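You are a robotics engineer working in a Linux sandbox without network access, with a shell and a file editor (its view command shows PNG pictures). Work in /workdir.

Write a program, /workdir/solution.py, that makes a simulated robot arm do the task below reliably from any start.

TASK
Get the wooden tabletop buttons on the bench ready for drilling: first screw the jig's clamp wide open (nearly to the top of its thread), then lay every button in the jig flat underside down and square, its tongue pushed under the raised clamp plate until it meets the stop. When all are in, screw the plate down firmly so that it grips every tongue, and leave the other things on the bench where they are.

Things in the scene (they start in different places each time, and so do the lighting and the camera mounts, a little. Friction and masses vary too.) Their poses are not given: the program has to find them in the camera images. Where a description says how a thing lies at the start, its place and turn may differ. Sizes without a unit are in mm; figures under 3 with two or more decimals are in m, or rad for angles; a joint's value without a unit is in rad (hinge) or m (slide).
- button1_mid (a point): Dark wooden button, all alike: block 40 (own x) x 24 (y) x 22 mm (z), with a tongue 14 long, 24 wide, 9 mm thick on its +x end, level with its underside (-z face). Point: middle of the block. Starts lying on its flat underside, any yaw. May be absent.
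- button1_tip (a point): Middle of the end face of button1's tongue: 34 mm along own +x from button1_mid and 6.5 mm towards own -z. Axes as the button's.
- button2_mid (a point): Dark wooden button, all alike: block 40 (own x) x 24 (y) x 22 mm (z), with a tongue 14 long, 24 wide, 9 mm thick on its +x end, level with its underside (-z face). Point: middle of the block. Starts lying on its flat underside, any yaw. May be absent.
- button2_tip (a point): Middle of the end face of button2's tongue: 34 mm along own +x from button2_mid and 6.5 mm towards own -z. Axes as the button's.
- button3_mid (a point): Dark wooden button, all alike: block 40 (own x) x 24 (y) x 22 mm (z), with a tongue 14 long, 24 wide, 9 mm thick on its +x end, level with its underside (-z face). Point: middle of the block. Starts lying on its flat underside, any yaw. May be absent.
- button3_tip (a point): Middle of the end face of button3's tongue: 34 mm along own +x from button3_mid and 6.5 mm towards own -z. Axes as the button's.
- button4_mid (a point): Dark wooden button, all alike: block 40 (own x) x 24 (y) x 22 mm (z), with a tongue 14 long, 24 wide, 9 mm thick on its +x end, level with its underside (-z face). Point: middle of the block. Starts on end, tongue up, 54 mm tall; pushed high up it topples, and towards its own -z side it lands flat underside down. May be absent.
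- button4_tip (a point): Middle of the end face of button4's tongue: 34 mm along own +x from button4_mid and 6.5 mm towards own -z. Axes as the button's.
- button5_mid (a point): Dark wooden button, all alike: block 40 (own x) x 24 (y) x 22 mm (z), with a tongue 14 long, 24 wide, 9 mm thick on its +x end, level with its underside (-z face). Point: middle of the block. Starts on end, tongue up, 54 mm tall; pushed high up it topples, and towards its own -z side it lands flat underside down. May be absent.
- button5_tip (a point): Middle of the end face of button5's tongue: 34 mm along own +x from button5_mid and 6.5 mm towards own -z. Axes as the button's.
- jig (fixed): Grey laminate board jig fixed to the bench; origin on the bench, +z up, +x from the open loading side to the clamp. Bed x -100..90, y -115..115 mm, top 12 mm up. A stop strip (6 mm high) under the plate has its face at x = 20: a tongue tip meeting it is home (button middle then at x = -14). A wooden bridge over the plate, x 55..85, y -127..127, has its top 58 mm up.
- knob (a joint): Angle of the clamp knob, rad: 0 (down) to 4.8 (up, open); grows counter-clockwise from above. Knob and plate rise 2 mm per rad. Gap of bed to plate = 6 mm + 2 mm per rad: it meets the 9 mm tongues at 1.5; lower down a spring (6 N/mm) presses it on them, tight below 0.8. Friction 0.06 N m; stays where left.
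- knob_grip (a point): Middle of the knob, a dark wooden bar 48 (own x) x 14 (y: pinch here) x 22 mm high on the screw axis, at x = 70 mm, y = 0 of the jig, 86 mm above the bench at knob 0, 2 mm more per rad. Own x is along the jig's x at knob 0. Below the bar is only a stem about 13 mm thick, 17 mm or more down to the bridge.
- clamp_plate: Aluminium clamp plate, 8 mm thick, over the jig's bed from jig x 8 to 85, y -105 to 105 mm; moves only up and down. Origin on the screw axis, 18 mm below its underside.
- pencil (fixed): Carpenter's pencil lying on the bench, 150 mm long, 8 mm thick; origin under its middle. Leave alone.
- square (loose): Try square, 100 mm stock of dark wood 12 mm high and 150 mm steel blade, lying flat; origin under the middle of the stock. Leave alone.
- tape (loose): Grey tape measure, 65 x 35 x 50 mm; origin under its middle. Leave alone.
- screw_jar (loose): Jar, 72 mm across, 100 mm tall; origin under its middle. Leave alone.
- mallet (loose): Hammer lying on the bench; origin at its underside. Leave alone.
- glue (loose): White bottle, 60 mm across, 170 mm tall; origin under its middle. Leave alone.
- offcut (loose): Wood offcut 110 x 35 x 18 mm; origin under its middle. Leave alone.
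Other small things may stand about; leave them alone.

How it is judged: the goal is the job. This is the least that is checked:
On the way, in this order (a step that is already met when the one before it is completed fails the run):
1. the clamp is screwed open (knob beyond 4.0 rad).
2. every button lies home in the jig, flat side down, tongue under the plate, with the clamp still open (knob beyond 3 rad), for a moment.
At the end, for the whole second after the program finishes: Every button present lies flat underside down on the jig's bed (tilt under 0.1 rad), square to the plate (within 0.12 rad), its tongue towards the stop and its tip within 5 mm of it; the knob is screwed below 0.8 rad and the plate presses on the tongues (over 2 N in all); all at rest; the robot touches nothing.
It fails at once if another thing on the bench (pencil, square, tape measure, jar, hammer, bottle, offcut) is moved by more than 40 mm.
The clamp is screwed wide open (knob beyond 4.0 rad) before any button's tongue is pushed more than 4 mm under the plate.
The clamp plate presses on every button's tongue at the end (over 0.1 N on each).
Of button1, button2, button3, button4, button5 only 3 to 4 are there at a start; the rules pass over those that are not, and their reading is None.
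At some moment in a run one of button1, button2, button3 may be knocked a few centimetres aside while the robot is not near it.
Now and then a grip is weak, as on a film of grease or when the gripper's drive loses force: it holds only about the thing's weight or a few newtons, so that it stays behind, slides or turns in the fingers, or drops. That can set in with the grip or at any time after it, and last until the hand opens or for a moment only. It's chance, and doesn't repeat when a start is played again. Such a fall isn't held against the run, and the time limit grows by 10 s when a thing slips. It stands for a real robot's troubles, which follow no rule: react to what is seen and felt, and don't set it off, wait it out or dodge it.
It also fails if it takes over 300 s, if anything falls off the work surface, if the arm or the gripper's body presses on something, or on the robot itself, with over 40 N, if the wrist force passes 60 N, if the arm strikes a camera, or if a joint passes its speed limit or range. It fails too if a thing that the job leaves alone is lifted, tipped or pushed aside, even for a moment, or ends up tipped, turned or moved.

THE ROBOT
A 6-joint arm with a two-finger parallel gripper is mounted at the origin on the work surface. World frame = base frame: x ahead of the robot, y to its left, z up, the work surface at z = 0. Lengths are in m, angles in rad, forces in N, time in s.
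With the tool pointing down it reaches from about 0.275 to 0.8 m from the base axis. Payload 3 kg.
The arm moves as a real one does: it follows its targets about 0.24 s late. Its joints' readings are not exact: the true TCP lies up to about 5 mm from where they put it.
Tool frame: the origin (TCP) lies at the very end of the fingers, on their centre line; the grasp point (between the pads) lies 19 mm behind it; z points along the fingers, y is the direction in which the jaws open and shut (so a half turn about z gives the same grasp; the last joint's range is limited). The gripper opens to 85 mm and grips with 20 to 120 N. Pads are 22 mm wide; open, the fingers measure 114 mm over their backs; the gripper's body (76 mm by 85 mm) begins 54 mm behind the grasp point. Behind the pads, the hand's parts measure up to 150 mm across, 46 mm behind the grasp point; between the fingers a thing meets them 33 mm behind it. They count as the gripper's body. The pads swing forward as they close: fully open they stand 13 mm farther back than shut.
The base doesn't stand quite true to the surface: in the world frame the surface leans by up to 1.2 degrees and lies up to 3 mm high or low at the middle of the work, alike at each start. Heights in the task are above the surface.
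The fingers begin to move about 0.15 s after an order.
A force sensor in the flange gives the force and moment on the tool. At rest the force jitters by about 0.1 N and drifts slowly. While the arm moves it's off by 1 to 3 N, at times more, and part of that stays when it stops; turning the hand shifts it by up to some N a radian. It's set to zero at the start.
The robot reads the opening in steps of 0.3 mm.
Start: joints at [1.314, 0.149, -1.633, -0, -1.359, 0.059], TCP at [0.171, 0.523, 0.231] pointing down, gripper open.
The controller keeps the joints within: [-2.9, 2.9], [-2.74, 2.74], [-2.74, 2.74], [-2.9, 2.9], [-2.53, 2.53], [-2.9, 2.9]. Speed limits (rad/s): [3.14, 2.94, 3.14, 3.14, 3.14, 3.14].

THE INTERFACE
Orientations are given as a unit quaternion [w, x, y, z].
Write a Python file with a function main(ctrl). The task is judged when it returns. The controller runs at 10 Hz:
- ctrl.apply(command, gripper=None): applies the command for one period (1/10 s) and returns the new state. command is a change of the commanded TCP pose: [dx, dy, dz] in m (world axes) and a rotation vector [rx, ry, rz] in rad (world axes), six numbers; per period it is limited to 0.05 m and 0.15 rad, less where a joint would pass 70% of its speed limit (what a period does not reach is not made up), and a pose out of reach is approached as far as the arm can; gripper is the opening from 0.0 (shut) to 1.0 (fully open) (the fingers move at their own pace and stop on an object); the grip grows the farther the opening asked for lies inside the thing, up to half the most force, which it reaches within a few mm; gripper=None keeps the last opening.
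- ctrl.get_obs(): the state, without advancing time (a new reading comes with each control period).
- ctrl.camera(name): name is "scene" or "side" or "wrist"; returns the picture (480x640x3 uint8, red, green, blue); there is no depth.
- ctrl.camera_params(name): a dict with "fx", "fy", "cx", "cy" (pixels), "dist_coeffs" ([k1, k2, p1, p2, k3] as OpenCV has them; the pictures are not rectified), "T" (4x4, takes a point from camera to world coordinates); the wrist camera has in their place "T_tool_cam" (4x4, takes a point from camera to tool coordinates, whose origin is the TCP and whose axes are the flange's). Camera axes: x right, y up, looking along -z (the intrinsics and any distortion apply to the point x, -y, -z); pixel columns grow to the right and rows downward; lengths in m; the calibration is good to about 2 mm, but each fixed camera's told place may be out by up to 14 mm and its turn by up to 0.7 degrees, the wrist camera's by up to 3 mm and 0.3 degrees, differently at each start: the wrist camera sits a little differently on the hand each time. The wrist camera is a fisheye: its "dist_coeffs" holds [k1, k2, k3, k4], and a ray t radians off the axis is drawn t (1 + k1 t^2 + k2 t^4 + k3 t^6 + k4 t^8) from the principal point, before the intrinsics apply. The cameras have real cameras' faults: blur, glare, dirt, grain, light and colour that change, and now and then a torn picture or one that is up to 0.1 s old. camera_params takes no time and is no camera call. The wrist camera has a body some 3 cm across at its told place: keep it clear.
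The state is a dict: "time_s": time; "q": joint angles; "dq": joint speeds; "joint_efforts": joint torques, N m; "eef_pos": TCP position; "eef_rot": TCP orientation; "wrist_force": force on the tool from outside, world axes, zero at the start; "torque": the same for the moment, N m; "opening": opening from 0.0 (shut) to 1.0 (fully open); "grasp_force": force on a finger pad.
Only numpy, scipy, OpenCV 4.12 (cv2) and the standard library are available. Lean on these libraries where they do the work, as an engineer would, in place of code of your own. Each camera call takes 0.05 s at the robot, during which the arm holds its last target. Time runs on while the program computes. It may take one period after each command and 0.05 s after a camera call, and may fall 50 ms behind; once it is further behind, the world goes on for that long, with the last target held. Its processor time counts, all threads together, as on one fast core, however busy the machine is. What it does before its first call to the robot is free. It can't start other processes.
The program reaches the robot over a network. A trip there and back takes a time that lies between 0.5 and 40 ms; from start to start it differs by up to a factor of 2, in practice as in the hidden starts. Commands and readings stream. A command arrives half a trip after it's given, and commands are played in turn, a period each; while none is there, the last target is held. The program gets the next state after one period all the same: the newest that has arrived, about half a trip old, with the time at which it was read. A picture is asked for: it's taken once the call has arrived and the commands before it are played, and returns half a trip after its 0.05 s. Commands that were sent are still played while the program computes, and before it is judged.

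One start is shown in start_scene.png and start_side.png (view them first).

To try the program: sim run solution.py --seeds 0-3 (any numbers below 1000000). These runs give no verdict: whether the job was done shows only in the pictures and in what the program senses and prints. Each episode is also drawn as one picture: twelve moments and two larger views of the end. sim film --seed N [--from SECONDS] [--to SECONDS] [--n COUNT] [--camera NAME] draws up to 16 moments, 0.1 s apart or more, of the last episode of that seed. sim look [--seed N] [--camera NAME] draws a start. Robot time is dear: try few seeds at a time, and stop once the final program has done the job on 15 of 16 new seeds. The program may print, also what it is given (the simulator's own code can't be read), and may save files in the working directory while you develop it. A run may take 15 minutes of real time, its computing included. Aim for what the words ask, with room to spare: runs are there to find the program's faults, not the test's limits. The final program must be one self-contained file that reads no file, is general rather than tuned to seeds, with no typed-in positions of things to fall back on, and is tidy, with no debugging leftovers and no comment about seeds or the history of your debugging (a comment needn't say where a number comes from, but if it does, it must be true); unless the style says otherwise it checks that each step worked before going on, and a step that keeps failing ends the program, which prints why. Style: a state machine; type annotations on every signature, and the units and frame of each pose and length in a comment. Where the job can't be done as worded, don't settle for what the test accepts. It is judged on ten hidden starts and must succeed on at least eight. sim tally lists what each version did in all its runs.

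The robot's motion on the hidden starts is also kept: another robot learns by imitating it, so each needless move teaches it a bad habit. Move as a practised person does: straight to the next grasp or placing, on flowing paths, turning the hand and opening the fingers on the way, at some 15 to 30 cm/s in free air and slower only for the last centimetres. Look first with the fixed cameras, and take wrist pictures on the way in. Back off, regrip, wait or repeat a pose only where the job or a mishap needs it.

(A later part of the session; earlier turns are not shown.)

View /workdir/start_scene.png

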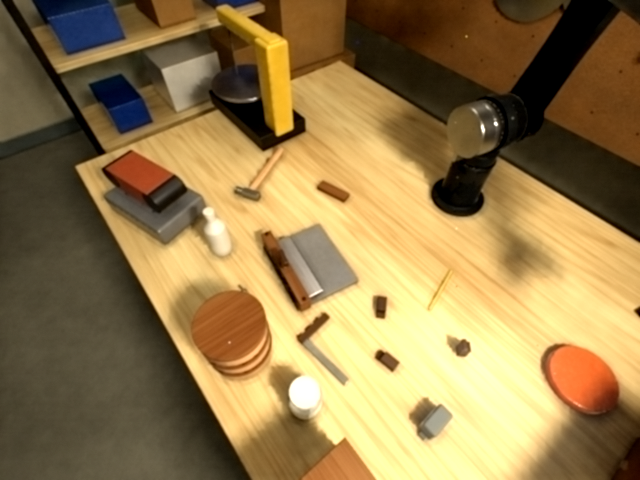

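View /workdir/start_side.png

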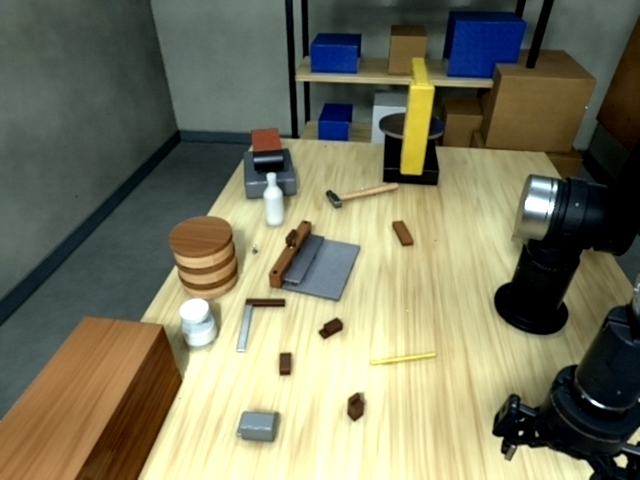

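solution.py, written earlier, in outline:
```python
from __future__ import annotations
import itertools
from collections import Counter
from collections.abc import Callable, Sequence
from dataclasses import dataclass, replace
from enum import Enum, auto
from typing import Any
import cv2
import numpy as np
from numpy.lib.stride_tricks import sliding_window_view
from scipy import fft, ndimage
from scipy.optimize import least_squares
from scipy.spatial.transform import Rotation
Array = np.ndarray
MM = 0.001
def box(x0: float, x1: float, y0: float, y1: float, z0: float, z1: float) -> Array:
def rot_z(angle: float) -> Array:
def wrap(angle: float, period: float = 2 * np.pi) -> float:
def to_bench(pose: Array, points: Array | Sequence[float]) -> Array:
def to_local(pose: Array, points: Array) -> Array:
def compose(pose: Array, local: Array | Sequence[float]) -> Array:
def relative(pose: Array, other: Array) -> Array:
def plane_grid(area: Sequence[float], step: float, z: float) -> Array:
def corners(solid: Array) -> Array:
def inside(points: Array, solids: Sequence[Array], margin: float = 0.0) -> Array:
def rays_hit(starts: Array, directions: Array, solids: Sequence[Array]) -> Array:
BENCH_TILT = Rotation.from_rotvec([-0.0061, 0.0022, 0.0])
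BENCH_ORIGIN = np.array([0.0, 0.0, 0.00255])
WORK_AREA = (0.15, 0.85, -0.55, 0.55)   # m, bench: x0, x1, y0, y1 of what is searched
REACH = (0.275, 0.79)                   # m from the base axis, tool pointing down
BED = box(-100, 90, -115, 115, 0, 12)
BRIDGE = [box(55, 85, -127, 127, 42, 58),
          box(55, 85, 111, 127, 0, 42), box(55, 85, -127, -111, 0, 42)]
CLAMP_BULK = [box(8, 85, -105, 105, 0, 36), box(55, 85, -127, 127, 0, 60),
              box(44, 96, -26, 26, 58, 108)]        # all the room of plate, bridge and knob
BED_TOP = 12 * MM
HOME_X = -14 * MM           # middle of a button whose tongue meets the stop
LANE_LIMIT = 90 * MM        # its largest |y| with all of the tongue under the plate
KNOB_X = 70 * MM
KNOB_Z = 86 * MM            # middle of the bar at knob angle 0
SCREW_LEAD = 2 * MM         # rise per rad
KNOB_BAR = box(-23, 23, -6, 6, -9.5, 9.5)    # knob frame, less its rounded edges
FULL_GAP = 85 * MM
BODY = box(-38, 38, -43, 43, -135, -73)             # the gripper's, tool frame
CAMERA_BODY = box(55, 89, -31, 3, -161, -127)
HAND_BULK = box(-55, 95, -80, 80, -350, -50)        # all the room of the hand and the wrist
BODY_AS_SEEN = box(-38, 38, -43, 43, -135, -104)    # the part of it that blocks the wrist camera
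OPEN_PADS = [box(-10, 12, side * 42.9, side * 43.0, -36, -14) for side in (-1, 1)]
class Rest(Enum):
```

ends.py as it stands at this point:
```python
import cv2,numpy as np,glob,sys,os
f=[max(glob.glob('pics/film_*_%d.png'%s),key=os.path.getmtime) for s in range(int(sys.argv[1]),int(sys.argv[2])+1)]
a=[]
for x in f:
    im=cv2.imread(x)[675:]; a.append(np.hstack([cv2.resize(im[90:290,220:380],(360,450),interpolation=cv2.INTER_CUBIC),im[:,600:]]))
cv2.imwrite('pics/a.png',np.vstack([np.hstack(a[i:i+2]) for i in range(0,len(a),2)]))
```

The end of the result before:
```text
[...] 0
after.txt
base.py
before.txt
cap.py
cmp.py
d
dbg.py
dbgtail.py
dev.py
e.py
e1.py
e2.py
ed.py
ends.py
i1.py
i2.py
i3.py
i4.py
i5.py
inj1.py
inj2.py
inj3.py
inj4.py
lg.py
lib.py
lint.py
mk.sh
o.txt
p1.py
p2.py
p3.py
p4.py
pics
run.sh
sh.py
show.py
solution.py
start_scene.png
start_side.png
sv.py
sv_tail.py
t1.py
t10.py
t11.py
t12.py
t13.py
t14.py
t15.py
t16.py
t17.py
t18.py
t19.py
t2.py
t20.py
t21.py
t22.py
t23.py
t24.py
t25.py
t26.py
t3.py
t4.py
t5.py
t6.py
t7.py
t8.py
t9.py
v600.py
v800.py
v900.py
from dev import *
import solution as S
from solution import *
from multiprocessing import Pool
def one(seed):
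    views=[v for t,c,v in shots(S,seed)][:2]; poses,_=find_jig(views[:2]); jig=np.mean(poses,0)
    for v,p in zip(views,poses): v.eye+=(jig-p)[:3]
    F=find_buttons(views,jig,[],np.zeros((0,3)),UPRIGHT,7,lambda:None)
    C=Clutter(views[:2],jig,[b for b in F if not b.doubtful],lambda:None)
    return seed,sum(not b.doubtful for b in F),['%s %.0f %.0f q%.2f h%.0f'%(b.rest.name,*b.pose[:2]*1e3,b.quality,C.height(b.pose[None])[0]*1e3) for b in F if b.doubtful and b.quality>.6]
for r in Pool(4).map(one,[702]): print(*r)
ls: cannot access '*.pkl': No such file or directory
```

```bash
cd /workdir && cat dev.py; ls d | tr '\n' ' '; grep -n "class View" -A75 p1.py; grep -n "BUTTON" p1.py; nproc
```

```text
import pickle,glob,time,cv2,numpy as np
from base import draw
np.set_printoptions(precision=4,suppress=True,linewidth=200)
def mk(S):
    Bi=S.BENCH_TILT.inv()
    def fv(im,p): return S.View(im,p,Bi.as_matrix(),Bi.apply(-S.BENCH_ORIGIN))
    def wv(im,p,o,off=np.zeros(3)):
        R=(Bi*S.Rotation.from_quat(o['eef_rot'],scalar_first=True)).as_matrix()
        return S.View(im,p,R,Bi.apply(o['eef_pos']-S.BENCH_ORIGIN)+R@off,o['opening']*.085)
    return fv,wv
def shots(S,seed):
    o=[]
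    for t,c,d in pickle.load(open('d/r%s.pkl'%seed,'rb'))[1]:
        v=S.View.__new__(S.View); v.__dict__.update(d); v.image=v.image.astype('f4'); o.append((t,c,v))
    return o
cache.pkl cand.pkl e1_876924.pkl e1_883035.pkl e1_893599.pkl r0.pkl r0a.pkl r1.pkl r10.pkl r100.pkl r101.pkl r102.pkl r103.pkl r104.pkl r105.pkl r106.pkl r107.pkl r11.pkl r1a.pkl r1b.pkl r2.pkl r205.pkl r205a.pkl r3.pkl r300.pkl r301.pkl r302.pkl r303.pkl r304.pkl r305.pkl r306.pkl r307.pkl r307a.pkl r308.pkl r309.pkl r310.pkl r311.pkl r312.pkl r313.pkl r314.pkl r315.pkl r316.pkl r317.pkl r318.pkl r319.pkl r320.pkl r321.pkl r322.pkl r323.pkl r323a.pkl r324.pkl r325.pkl r326.pkl r327.pkl r328.pkl r329.pkl r329a.pkl r4.pkl r408.pkl r408a.pkl r5.pkl r501.pkl r6.pkl r601.pkl r604.pkl r609.pkl r6a.pkl r7.pkl r702.pkl r7a.pkl r8.pkl r801.pkl r801a.pkl r803.pkl r803a.pkl r9.pkl r911.pkl r9a.pkl s0.pkl s1.pkl s10.pkl s11.pkl s2.pkl s3.pkl s4.pkl s5.pkl s6.pkl s7.pkl s8.pkl s9.pkl 175:class View:
176-    """A picture with its camera's pose: `eye` (m) and `axes` (OpenCV's), bench frame."""
177-
178-    def __init__(self, image: Array, params: dict[str, Any], turn: Array, origin: Array,
179-                 gap: float) -> None:
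180-        """`turn` and `origin` (m) place the tool in the bench frame; `gap` (m) is the jaws'."""
181-        self.matrix = np.array([[params["fx"], 0, params["cx"]],
182-                                [0, params["fy"], params["cy"]], [0, 0, 1.0]])
183-        self.distortion = np.asarray(params["dist_coeffs"], float)
184-        self.turn, self.origin, self.on_wrist = turn, origin, "T_tool_cam" in params
185-        if self.on_wrist:
186-            self.hand = [BODY_AS_SEEN, *finger_solids(gap)]
187-        else:
188-            self.hand = [box(-25, 25, -gap / 2 / MM - 30, gap / 2 / MM + 30, -50, 5), HAND_BULK]
189-            turn, origin = BENCH_TILT.inv().as_matrix(), BENCH_TILT.inv().apply(-BENCH_ORIGIN)
190-            image = cv2.undistort(image, self.matrix, self.distortion)
191-        mount = np.asarray(params["T_tool_cam" if self.on_wrist else "T"])
192-        self.axes = turn @ mount[:3, :3] * [1, -1, -1]
193-        self.eye = turn @ mount[:3, 3] + origin
194-        self.image = image.astype(np.float32)
195-
196-    def project(self, points: Array) -> Array:
197-        """Pixels of points (m, bench)."""
198-        rays = (points.reshape(-1, 3) - self.eye) @ self.axes
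199-        flat = rays[:, :2] / rays[:, 2:].clip(1e-3)
200-        if self.on_wrist:
201-            pixels = cv2.fisheye.distortPoints(flat[None], self.matrix, self.distortion)
202-        else:
203-            pixels = flat * np.diag(self.matrix)[:2] + self.matrix[:2, 2]
204-        return pixels.reshape(*points.shape[:-1], 2)
205-
206-    def sample(self, pixels: Array) -> Array:
207-        return cv2.remap(self.image, pixels.astype(np.float32), None, cv2.INTER_LINEAR,
208-                         borderMode=cv2.BORDER_REPLICATE)
209-
210-    def colours(self, raster: Array) -> Array:
211-        """The picture redrawn on a raster of points (m, bench)."""
212-        return self.sample(self.project(raster))
213-
214-    def behind_hand(self, points: Array) -> Array:
215-        """Which points (m, bench) the hand hides from the camera."""
216-        return rays_hit((points - self.origin) @ self.turn, (self.eye - points) @ self.turn,
217-                        self.hand)
218-
219-
220-# ----------------------------------------------------------- outline fitting
221-
222-def outline(view: View, solids: Sequence[Array], pose: Array, step: float,
223-            one_colour: bool) -> tuple[Array, Array]:
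224-    """Points `step` (m) apart on a model's visible outline, and its tangents (own frame)."""
225-    eye = to_local(pose, view.eye)
226-    points, tangents = [], []
227-    for solid in solids:
228-        facing = np.array([eye < solid[0], eye > solid[1]])
229-        for axis, i, j in itertools.product(range(3), range(2), range(2)):
230-            a, b = (axis + 1) % 3, (axis + 2) % 3
231-            count = int((solid[1, axis] - solid[0, axis]) / step)
232-            if count and facing[i, a] != facing[j, b]:
233-                edge = np.empty((count, 3))
234-                edge[:, axis] = np.linspace(*solid[:, axis], 2 * count + 1)[1::2]
235-                edge[:, a], edge[:, b] = solid[i, a], solid[j, b]
236-                points.append(edge)
237-                tangents.append(np.tile(np.eye(3)[axis], (count, 1)))
238-    points, tangents = np.vstack(points), np.vstack(tangents)
239-    unseen = rays_hit(points, eye - points, solids) | view.behind_hand(to_bench(pose, points))
240-    if one_colour:
241-        unseen |= rays_hit(points, points - eye, solids)
242-    return points[~unseen], tangents[~unseen]
243-
244-
245-def edge_profiles(view: View, pose: Array, points: Array, tangents: Array,
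246-                  offsets: Array) -> tuple[Array, Array]:
247-    """Edge strength (0..1) at `offsets` (px) across an outline, and d(offset)/d(pose)."""
248-    small = 1e-4
249-    pixels = view.project(to_bench(pose, points))
250-    along = view.project(to_bench(pose, points + small * tangents)) - pixels
140:BUTTON = {
147:BUTTON_CORNERS = {rest: np.vstack([corners(solid) for solid in BUTTON[rest]]) for rest in Rest}
148:FEWEST_BUTTONS, MOST_BUTTONS = 3, 4
4
```

```bash
cd /workdir && cat > t30.py <<'EOF'
from dev import *
import solution as S, re
from solution import *
from multiprocessing import Pool
def col(v,b):
    low,high=BUTTON[b.rest][0]
    g=np.stack(np.meshgrid(*np.linspace(low+5*MM,high-5*MM,5).T),-1).reshape(-1,3)
    c=v.colours(to_bench(b.pose,g)[None])[0]
    gr=v.colours(plane_grid(np.repeat(b.pose[:2],2)+.08*np.array([-1,1,-1,1]),.008,0.)).reshape(-1,3)
    return np.median(c,0),np.median(gr,0)
def one(seed):
  try:
    views=[v for t,c,v in shots(S,seed)][:2]; poses,_=find_jig(views[:2]); jig=np.mean(poses,0)
    for v,p in zip(views,poses): v.eye+=(jig-p)[:3]
    out=[]
    F=find_buttons(views,jig,[],np.zeros((0,3)),UPRIGHT,7,lambda:None)
    for b in F:
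        if b.quality<.5: continue
        r=[];ims=[]
        for v in views:
            sp=nearest_spot(open_spots(v,WORK_AREA,jig,[]),b.pose,.032)
            bb=b if sp is None else identify([sight(v,sp,0.,UPRIGHT)])
            r.append((sp is not None,bb.quality,*col(v,bb)))
            ims.append(cv2.resize(cv2.getRectSubPix(v.image.astype('u1'),(44,44),tuple(map(float,v.project(b.pose[:3]+[0,0,.012])))),(66,66)))
        out.append((seed,b.rest.name,b.pose,b.quality,r,np.hstack(ims)))
    return out
  except Exception as e: print(seed,e); return []
seeds=[f[3:-4] for f in glob.glob('d/r*.pkl') if re.match(r'd/r\d+.pkl',f)]
R=sum(Pool(4).map(one,seeds),[])
pickle.dump(R,open('d/col.pk','wb'))
EOF
OMP_NUM_THREADS=1 python3 t30.py; cat > t31.py <<'EOF'
from dev import *
R=pickle.load(open('d/col.pk','rb'))
def f(r): return [np.log(c[0]/c[1])-np.log(g[0]/g[1]) for s,q,c,g in r[4]]
def h(r): return [np.log(c[0]/c[2])-np.log(g[0]/g[2]) for s,q,c,g in r[4]]
R.sort(key=lambda r:max(f(r)))
print(len(R))
o=[]
for r in R[:120]:
    im=np.vstack([r[5],np.zeros((42,132,3),'u1')])
    for i,t in enumerate(['%s q%.2f'%(r[0],r[3]),'%.2f %.2f'%tuple(f(r)),'%.2f %.2f'%tuple(h(r))]): cv2.putText(im,t,(2,78+13*i),0,.42,(255,255,255),1)
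    o.append(im)
cv2.imwrite('pics/a.png',np.vstack([np.hstack(o[i:i+12]) for i in range(0,120,12)])[...,::-1])
EOF
python3 t31.py
```

View /workdir/pics/a.png

```text
3 pickle data was truncated
324
/workdir/t31.py:3: RuntimeWarning: divide by zero encountered in scalar divide
  def f(r): return [np.log(c[0]/c[1])-np.log(g[0]/g[1]) for s,q,c,g in r[4]]
/workdir/t31.py:3: RuntimeWarning: invalid value encountered in scalar divide
  def f(r): return [np.log(c[0]/c[1])-np.log(g[0]/g[1]) for s,q,c,g in r[4]]
/workdir/t31.py:4: RuntimeWarning: invalid value encountered in scalar divide
  def h(r): return [np.log(c[0]/c[2])-np.log(g[0]/g[2]) for s,q,c,g in r[4]]
/workdir/t31.py:4: RuntimeWarning: divide by zero encountered in scalar divide
  def h(r): return [np.log(c[0]/c[2])-np.log(g[0]/g[2]) for s,q,c,g in r[4]]
```

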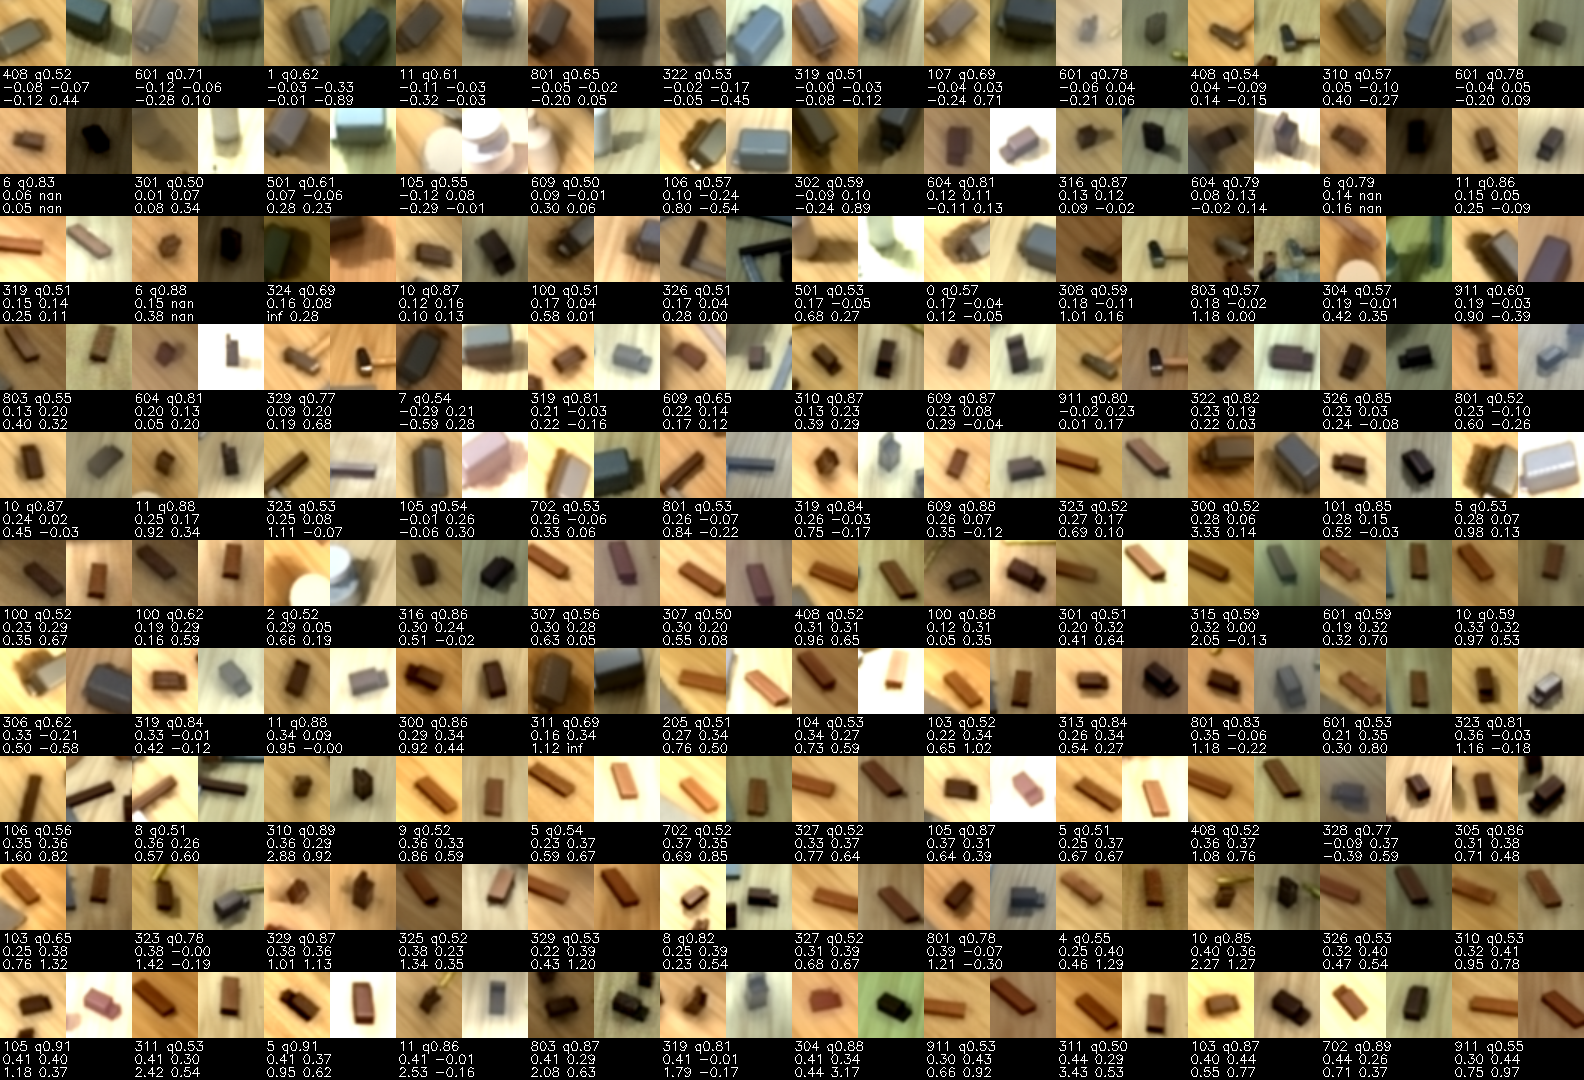

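```bash
cd /workdir && cat > t32.py <<'EOF'
from dev import *
import solution as S, re
from solution import *
from multiprocessing import Pool
R=pickle.load(open('d/col.pk','rb'))
def col(v,b):
    low,high=BUTTON[b.rest][0]
    g=np.stack(np.meshgrid(*np.linspace(low+3*MM,high-3*MM,6).T),-1).reshape(-1,3)
    p=to_bench(b.pose,g); p=p[~v.behind_hand(p)]
    c=v.colours(p[None])[0]
    P=plane_grid(np.repeat(b.pose[:2],2)+.06*np.array([-1,1,-1,1]),.006,0.).reshape(-1,3)
    gr=v.colours(P[~v.behind_hand(P)][None])[0]
    return c,np.median(gr,0)
def one(seed):
    out=[]
    W=[(t,v) for t,c,v in shots(S,seed) if c=='wrist']
    jig=np.mean(find_jig([v for t,c,v in shots(S,seed)][:2])[0],0)
    for r in R:
        if r[0]!=seed: continue
        e=Button(Rest[r[1]],r[2].copy(),r[3])
        for t,v in [(t,v) for t,v in W if e.distance(v.origin)<.06 and t>6][:2]:
          try:
            b=find_again([v],jig,[],UPRIGHT,e,True,0.)
            if b is None: continue
            s=refine(v,replace(b))
            im=cv2.getRectSubPix(v.image.astype('u1'),(100,90),tuple(map(float,v.project(b.pose[:3]+[0,0,.012]))))
            out.append((seed,t,r[3],b.quality,s,col(v,b),im))
          except Exception as x: print(seed,x)
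    return out
O=sum(Pool(4).map(one,sorted({r[0] for r in R})),[])
pickle.dump(O,open('d/colw.pk','wb'))
EOF
OMP_NUM_THREADS=1 python3 t32.py; cat > t33.py <<'EOF'
from dev import *
R=pickle.load(open('d/colw.pk','rb'))
def f(r,p=50): c,g=r[5]; c=c+6;g=g+6; return np.percentile(np.log(c[:,0]/c[:,1]),p)-np.log(g[0]/g[1])
R.sort(key=f)
print(len(R),np.percentile([f(r) for r in R],[10,25,50,75]))
o=[]
for r in R[:60]+sorted(R[60:],key=lambda r:r[4])[:30]:
    im=np.vstack([r[6],np.zeros((42,100,3),'u1')])
    for i,t in enumerate(['%s %.0f q%.2f'%r[:3],'q%.2f s%.2f'%r[3:5],'%.2f %.2f'%(f(r),f(r,80))]): cv2.putText(im,t,(2,102+13*i),0,.4,(255,255,255),1)
    o.append(im)
cv2.imwrite('pics/a.png',np.vstack([np.hstack(o[i:i+15]) for i in range(0,90,15)])[...,::-1])
EOF
python3 t33.py
```

View /workdir/pics/a.png

```text
329 'NoneType' object has no attribute 'reshape'
207 [-0.0197  0.0191  0.0776  0.1221]
```

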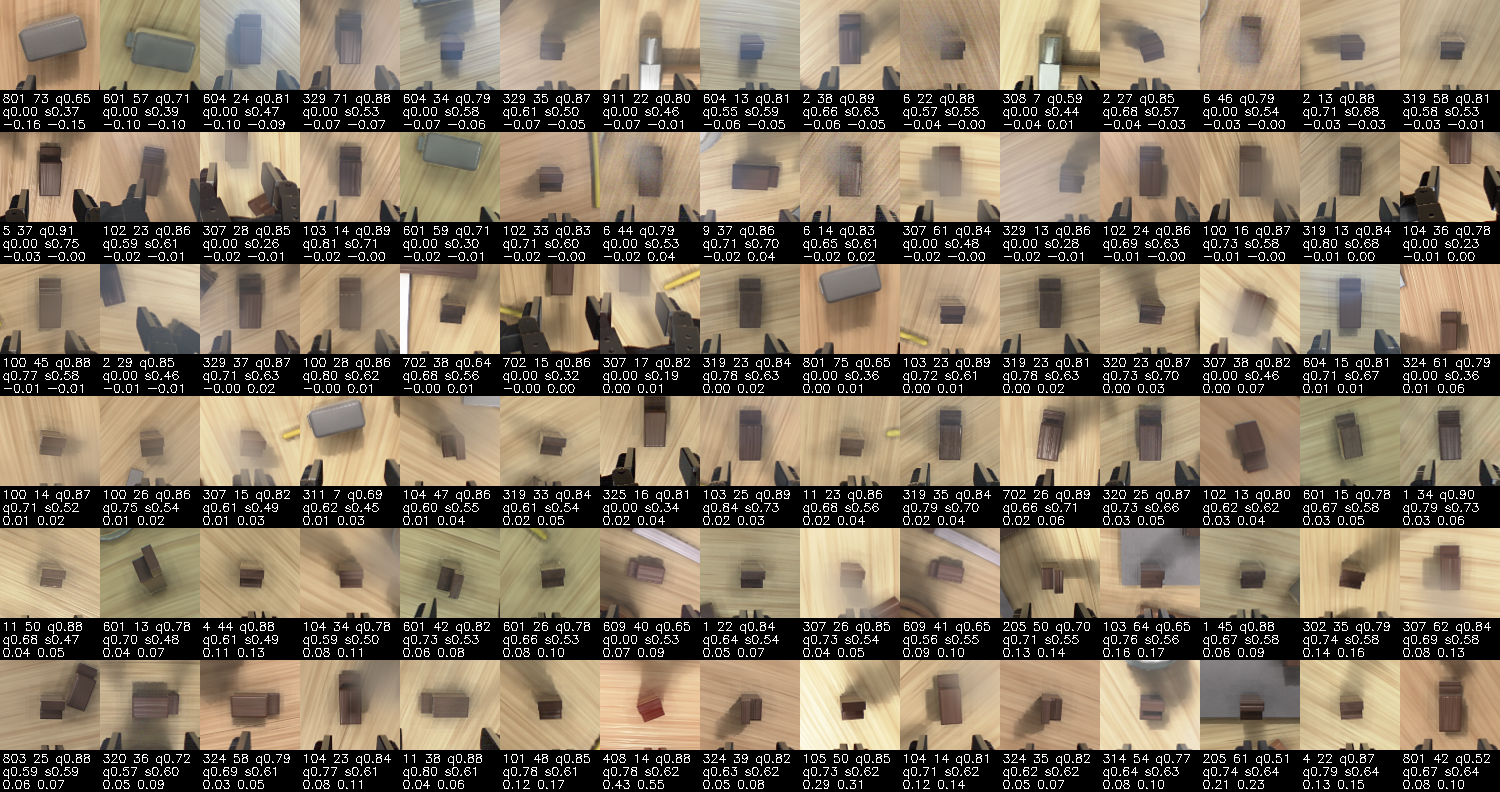

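```bash
cd /workdir && sed -n 245,310p p1.py; cat > t34.py <<'EOF'
from dev import *
R=pickle.load(open('d/colw.pk','rb'))
def f(r): c,g=r[5]; return np.median(c[:,1])/g[1]
for r in sorted([r for r in R if r[4]>.38],key=f)[-14:]: print(r[0],round(r[1]),round(r[4],2),round(f(r),2))
import solution as S
from solution import *
o=[]
for s in [911,329,408,308,803,100,101,102,6,604]:
    V=[v for t,c,v in shots(S,s)][:2]
    o+=[v.colours(plane_grid([.2,.7,-.62,-.3],.0016,.012)) for v in V]
cv2.imwrite('pics/a.png',np.vstack([np.hstack(o[i:i+4]) for i in range(0,20,4)])[...,::-1] if o[0].shape[0]<o[0].shape[1] else np.vstack([np.hstack(o[i:i+10]) for i in range(0,20,10)])[...,::-1])
EOF
python3 t34.py
```

View /workdir/pics/a.png

```text
def edge_profiles(view: View, pose: Array, points: Array, tangents: Array,
                  offsets: Array) -> tuple[Array, Array]:
    """Edge strength (0..1) at `offsets` (px) across an outline, and d(offset)/d(pose)."""
    small = 1e-4
    pixels = view.project(to_bench(pose, points))
    along = view.project(to_bench(pose, points + small * tangents)) - pixels
    normals = along[:, ::-1] * [1, -1] / np.linalg.norm(along, axis=1, keepdims=True)
    jacobian = np.stack([((view.project(to_bench(pose + change, points)) - pixels)
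                          * normals).sum(1) / small for change in small * np.eye(4)], axis=1)
    sides = [view.sample(pixels[:, None] + (offsets + shift)[:, None] * normals[:, None])
             for shift in (-0.8, 0.8)]
    jump = (sides[1] - sides[0]) / (sides[0].mean(1, keepdims=True) + 15)
    shade = jump.mean(2, keepdims=True)     # counts for less than hue, as shadows change it
    strength = np.linalg.norm(2.0 * (jump - shade) + 0.5 * shade, axis=2)
    return strength / (strength + 0.15), jacobian


def fit_outline(view: View, solids: Sequence[Array], pose: Array, doubt: Sequence[float],
                step: float, one_colour: bool = True) -> tuple[Array, float]:
    """Fit a model to a picture's edges, searching `doubt` (m, m, m, rad) around `pose`.

    Returns the bench pose and the mean edge strength along the outline.
    """
    doubt = np.maximum(doubt, 1e-6)
    support = 0.0
    for radius in (30.0, 2.5, 1.5, 1.5):    # px: one exhaustive search, then refinements
        points, tangents = outline(view, solids, pose, step, one_colour)
        if len(points) < 8:
            return pose, 0.0
        offsets = np.linspace(-radius, radius, 121 if radius > 3 else 21)
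        strength, jacobian = edge_profiles(view, pose, points, tangents, offsets)
        jacobian *= doubt
        if radius > 3:
            counts = np.minimum(np.abs(jacobian).max(0) / 1.3, 13).astype(int)
            trials = np.array(list(itertools.product(
                *[np.arange(-n, n + 1) / max(n, 1) for n in counts])), np.float32)
            cells = (trials @ (2 * jacobian.T).astype(np.float32) + 60.5).astype(np.int32)
            cells = cells.clip(0, 120) + 121 * np.arange(len(points), dtype=np.int32)
            change = trials[strength.take(cells).sum(1).argmax()]
        else:
            found, weight = offsets[strength.argmax(1)], strength.max(1)
            rows = np.vstack([jacobian * weight[:, None], 0.3 * np.eye(4)])
            wanted = np.r_[found * weight, np.zeros(4)]
            change = least_squares(lambda x: rows @ x - wanted, np.zeros(4), lambda x: rows.copy(),
                                   loss="soft_l1", f_scale=0.15, max_nfev=10).x
            support = float(strength[:, len(offsets) // 2].mean())
        pose = pose + change * doubt
    return pose, support


def wrist_camera_offset(image: Array, params: dict[str, Any]) -> Array:
    """The wrist camera's true place less its told one (m, tool), from the open pads."""
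    view = View(image, params, np.eye(3), np.zeros(3), FULL_GAP)
    view.hand = []
    pose, support = fit_outline(view, OPEN_PADS, np.zeros(4), [6 * MM, 6 * MM, 3 * MM, 0], MM)
    return -pose[:3] if support > 0.4 else np.zeros(3)


# -------------------------------------------------------------- jig and knob

def find_jig(views: Sequence[View]) -> tuple[list[Array], float]:
    """Search for a grey bed beside a red-brown bridge, then check it by its edges.

    Returns the jig's bench pose (m, rad) as each view has it, and the mean edge strength.
    """
    step = 9 * MM
609 40 0.53 0.67
911 22 0.46 0.67
307 26 0.54 0.67
307 38 0.46 0.67
604 34 0.58 0.68
329 35 0.5 0.69
6 22 0.55 0.7
307 15 0.49 0.71
601 57 0.39 0.72
604 24 0.47 0.74
307 61 0.48 0.74
6 46 0.54 0.74
329 71 0.53 0.8
2 29 0.46 1.04
[ WARN:0@1.365] global loadsave.cpp:1063 imwrite_ Unsupported depth image for selected encoder is fallbacked to CV_8U.
```

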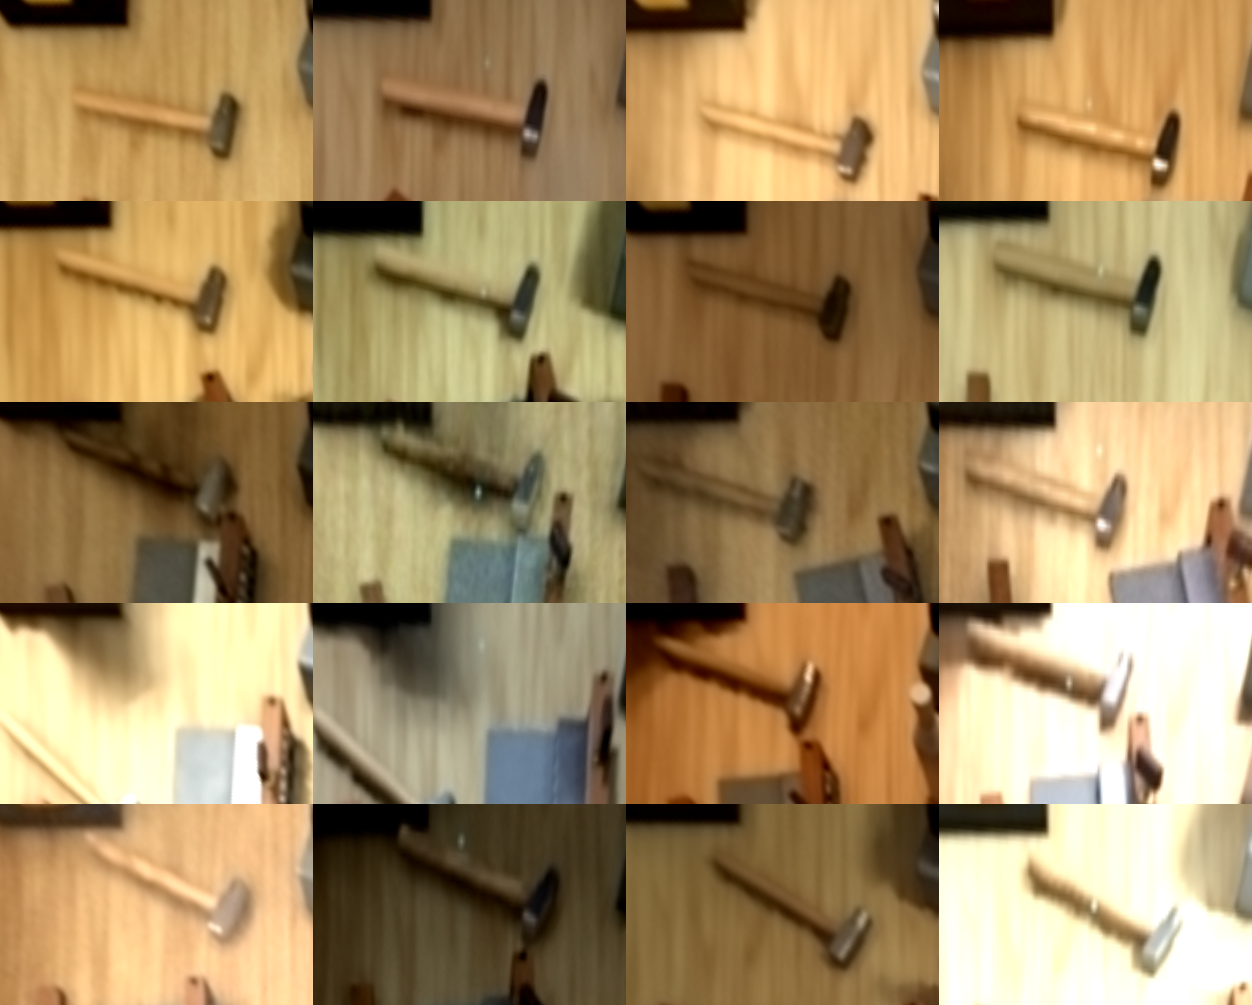

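```bash
cd /workdir && grep -n "def plane_grid" -A8 p1.py; cat > t35.py <<'EOF'
from dev import *
import solution as S, re
from solution import *
from multiprocessing import Pool
def handle_strength(view, spot):
    """Contrast of the clearest straight ridge, as long as a hammer's handle, from `spot` (m, bench)."""
    strip = np.linspace(25 * MM, 205 * MM, 24) + 1j * np.arange(-30, 31, 3)[:, None] * MM
    fan = np.exp(1j * np.linspace(0, 2 * np.pi, 150))[:, None, None] * strip
    raster = spot + np.stack([fan.real, fan.imag, 0 * fan.real], axis=-1)
    light = np.log(view.colours(raster.reshape(-1, 24, 3))[..., 1] + 15).reshape(150, -1, 6, 4).mean(3)
    slope = light[:, 2:] - light[:, :-2]
    return np.minimum(slope.min(2).max(1), (-slope).min(2).max(1))
def one(seed):
  try:
    views=[v for t,c,v in shots(S,seed)][:2]; poses,_=find_jig(views[:2]); jig=np.mean(poses,0)
    for v,p in zip(views,poses): v.eye+=(jig-p)[:3]
    out=[]
    for b in find_buttons(views,jig,[],np.zeros((0,3)),UPRIGHT,12,lambda:None):
        t=time.process_time()
        h=[handle_strength(v,b.pose[:3]+[0,0,.012]) for v in views]
        out.append((seed,b.pose,b.quality,h,time.process_time()-t))
    return out
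  except Exception as e: print(seed,e); return []
seeds=[f[3:-4] for f in glob.glob('d/r*.pkl') if re.match(r'd/r\d+.pkl',f)]
R=sum(Pool(4).map(one,seeds),[])
pickle.dump(R,open('d/han.pk','wb'))
print(np.mean([r[4] for r in R]))
fm=lambda r:'%s %.0f %.0f q%.2f %.3f %.3f | %.3f'%(r[0],*r[1][:2]*1e3,r[2],*[h.max() for h in r[3]],np.mean(r[3],0).max())
isH=lambda r:r[1][1]<-.36 and .35<r[1][0]<.62
print('hammer'); [print(fm(r)) for r in sorted(R,key=lambda r:-r[2]) if isH(r) and r[2]>.36]
print('others'); [print(fm(r)) for r in sorted([r for r in R if not isH(r) and r[2]>.58],key=lambda r:-np.mean(r[3],0).max())[:12]]
EOF
OMP_NUM_THREADS=1 python3 t35.py
```

```text
69:def plane_grid(area: Sequence[float], step: float, z: float) -> Array:
70-    """Level raster of points over area = (x0, x1, y0, y1), rows along y (m)."""
71-    x, y = np.meshgrid(np.arange(area[0], area[1] + step / 2, step),
72-                       np.arange(area[2], area[3] + step / 2, step))
73-    return np.stack([x, y, np.full_like(x, z)], axis=-1)
74-
75-
76-def corners(solid: Array) -> Array:
77-    return np.array(list(itertools.product(*solid.T)))
3 pickle data was truncated
0.013346956734597125
hammer
911 558 -454 q0.80 0.034 0.055 | 0.045
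329 566 -400 q0.77 0.106 0.068 | 0.087
5 406 -433 q0.67 0.069 0.004 | 0.034
2 533 -486 q0.63 0.045 0.041 | 0.035
300 386 -360 q0.60 0.050 0.023 | 0.022
308 536 -492 q0.59 0.047 0.037 | 0.030
803 564 -491 q0.57 0.051 0.089 | 0.047
303 523 -501 q0.55 0.058 0.038 | 0.036
408 542 -479 q0.54 0.037 0.009 | 0.014
702 513 -520 q0.53 0.040 0.153 | 0.062
325 361 -448 q0.52 0.209 0.229 | 0.216
308 529 -430 q0.52 0.136 0.163 | 0.149
304 557 -478 q0.51 0.095 0.146 | 0.120
7 522 -442 q0.51 0.046 0.029 | 0.016
320 506 -513 q0.50 0.012 0.005 | 0.006
8 522 -377 q0.49 0.015 0.027 | 0.016
609 542 -561 q0.49 0.118 0.057 | 0.042
305 416 -428 q0.49 0.010 0.017 | 0.003
6 571 -435 q0.48 0.081 0.100 | 0.083
321 435 -482 q0.48 0.247 0.072 | 0.149
307 485 -428 q0.48 0.016 0.005 | 0.010
307 361 -487 q0.48 0.066 0.047 | 0.049
105 495 -490 q0.48 0.050 0.007 | 0.007
305 467 -369 q0.48 0.172 0.194 | 0.175
801 448 -485 q0.47 0.067 0.033 | 0.049
302 517 -435 q0.47 0.261 0.378 | 0.319
102 421 -479 q0.47 0.125 0.150 | 0.118
501 363 -533 q0.47 0.266 0.094 | 0.158
315 382 -504 q0.47 0.025 0.025 | 0.023
301 411 -438 q0.47 0.018 -0.000 | 0.009
307 434 -454 q0.46 0.010 0.005 | 0.006
803 438 -505 q0.46 0.018 0.012 | 0.007
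801 501 -458 q0.46 0.118 0.046 | 0.076
314 510 -365 q0.46 0.031 0.181 | 0.098
322 574 -516 q0.46 0.062 0.052 | 0.043
314 537 -409 q0.45 0.042 0.030 | 0.035
803 490 -490 q0.45 0.144 0.071 | 0.107
321 380 -513 q0.45 0.010 0.001 | 0.004
310 468 -440 q0.44 0.063 0.088 | 0.071
317 515 -420 q0.44 0.215 0.039 | 0.117
325 440 -436 q0.44 0.003 0.004 | -0.000
106 510 -394 q0.44 0.108 0.030 | 0.065
102 368 -509 q0.44 0.029 0.002 | 0.009
328 363 -565 q0.43 0.005 -0.000 | -0.001
601 362 -519 q0.43 0.009 0.032 | 0.013
0 515 -377 q0.43 0.126 0.038 | 0.081
325 534 -426 q0.43 0.119 0.166 | 0.138
100 481 -465 q0.43 0.038 0.028 | 0.023
205 492 -551 q0.43 0.013 0.003 | 0.007
315 479 -408 q0.43 0.029 0.050 | 0.034
311 469 -387 q0.43 0.171 0.186 | 0.179
309 591 -441 q0.43 0.041 0.035 | 0.019
306 607 -520 q0.42 0.146 0.158 | 0.152
316 543 -433 q0.42 0.016 0.019 | 0.017
4 520 -365 q0.42 0.119 0.254 | 0.186
103 561 -511 q0.42 0.054 0.115 | 0.074
323 449 -446 q0.42 0.061 0.057 | 0.059
328 469 -395 q0.42 0.039 0.143 | 0.091
604 361 -501 q0.42 0.147 0.126 | 0.127
311 426 -415 q0.41 0.023 0.022 | 0.021
316 449 -446 q0.40 0.014 0.008 | 0.011
323 374 -458 q0.40 0.031 0.029 | 0.030
324 422 -439 q0.40 0.021 0.005 | 0.012
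316 377 -482 q0.39 0.015 0.055 | 0.034
1 484 -414 q0.39 0.048 0.021 | 0.013
327 455 -536 q0.39 0.005 0.004 | 0.002
316 484 -419 q0.38 0.216 0.157 | 0.173
604 419 -466 q0.38 0.019 -0.000 | 0.009
8 435 -433 q0.38 -0.000 0.012 | 0.000
501 442 -494 q0.38 0.013 -0.000 | 0.004
911 552 -394 q0.38 0.102 0.162 | 0.131
309 356 -473 q0.38 0.119 0.221 | 0.170
601 441 -463 q0.37 0.002 0.008 | 0.004
310 394 -462 q0.37 0.025 0.025 | 0.025
320 486 -467 q0.37 0.132 0.445 | 0.289
604 518 -399 q0.37 0.284 0.179 | 0.225
310 528 -459 q0.37 0.018 0.012 | 0.012
313 453 -404 q0.36 0.027 0.026 | 0.021
others
307 473 124 q0.82 0.099 0.098 | 0.099
205 483 170 q0.85 0.064 0.063 | 0.063
313 649 277 q0.83 0.059 0.065 | 0.058
315 668 160 q0.81 0.060 0.057 | 0.055
308 507 245 q0.90 0.049 0.061 | 0.055
100 632 224 q0.86 0.052 0.058 | 0.055
312 407 220 q0.83 0.039 0.069 | 0.054
300 616 216 q0.89 0.042 0.065 | 0.054
911 540 184 q0.90 0.044 0.063 | 0.051
0 426 274 q0.87 0.046 0.054 | 0.050
100 302 -258 q0.62 0.049 0.051 | 0.050
325 498 213 q0.81 0.037 0.062 | 0.050
```

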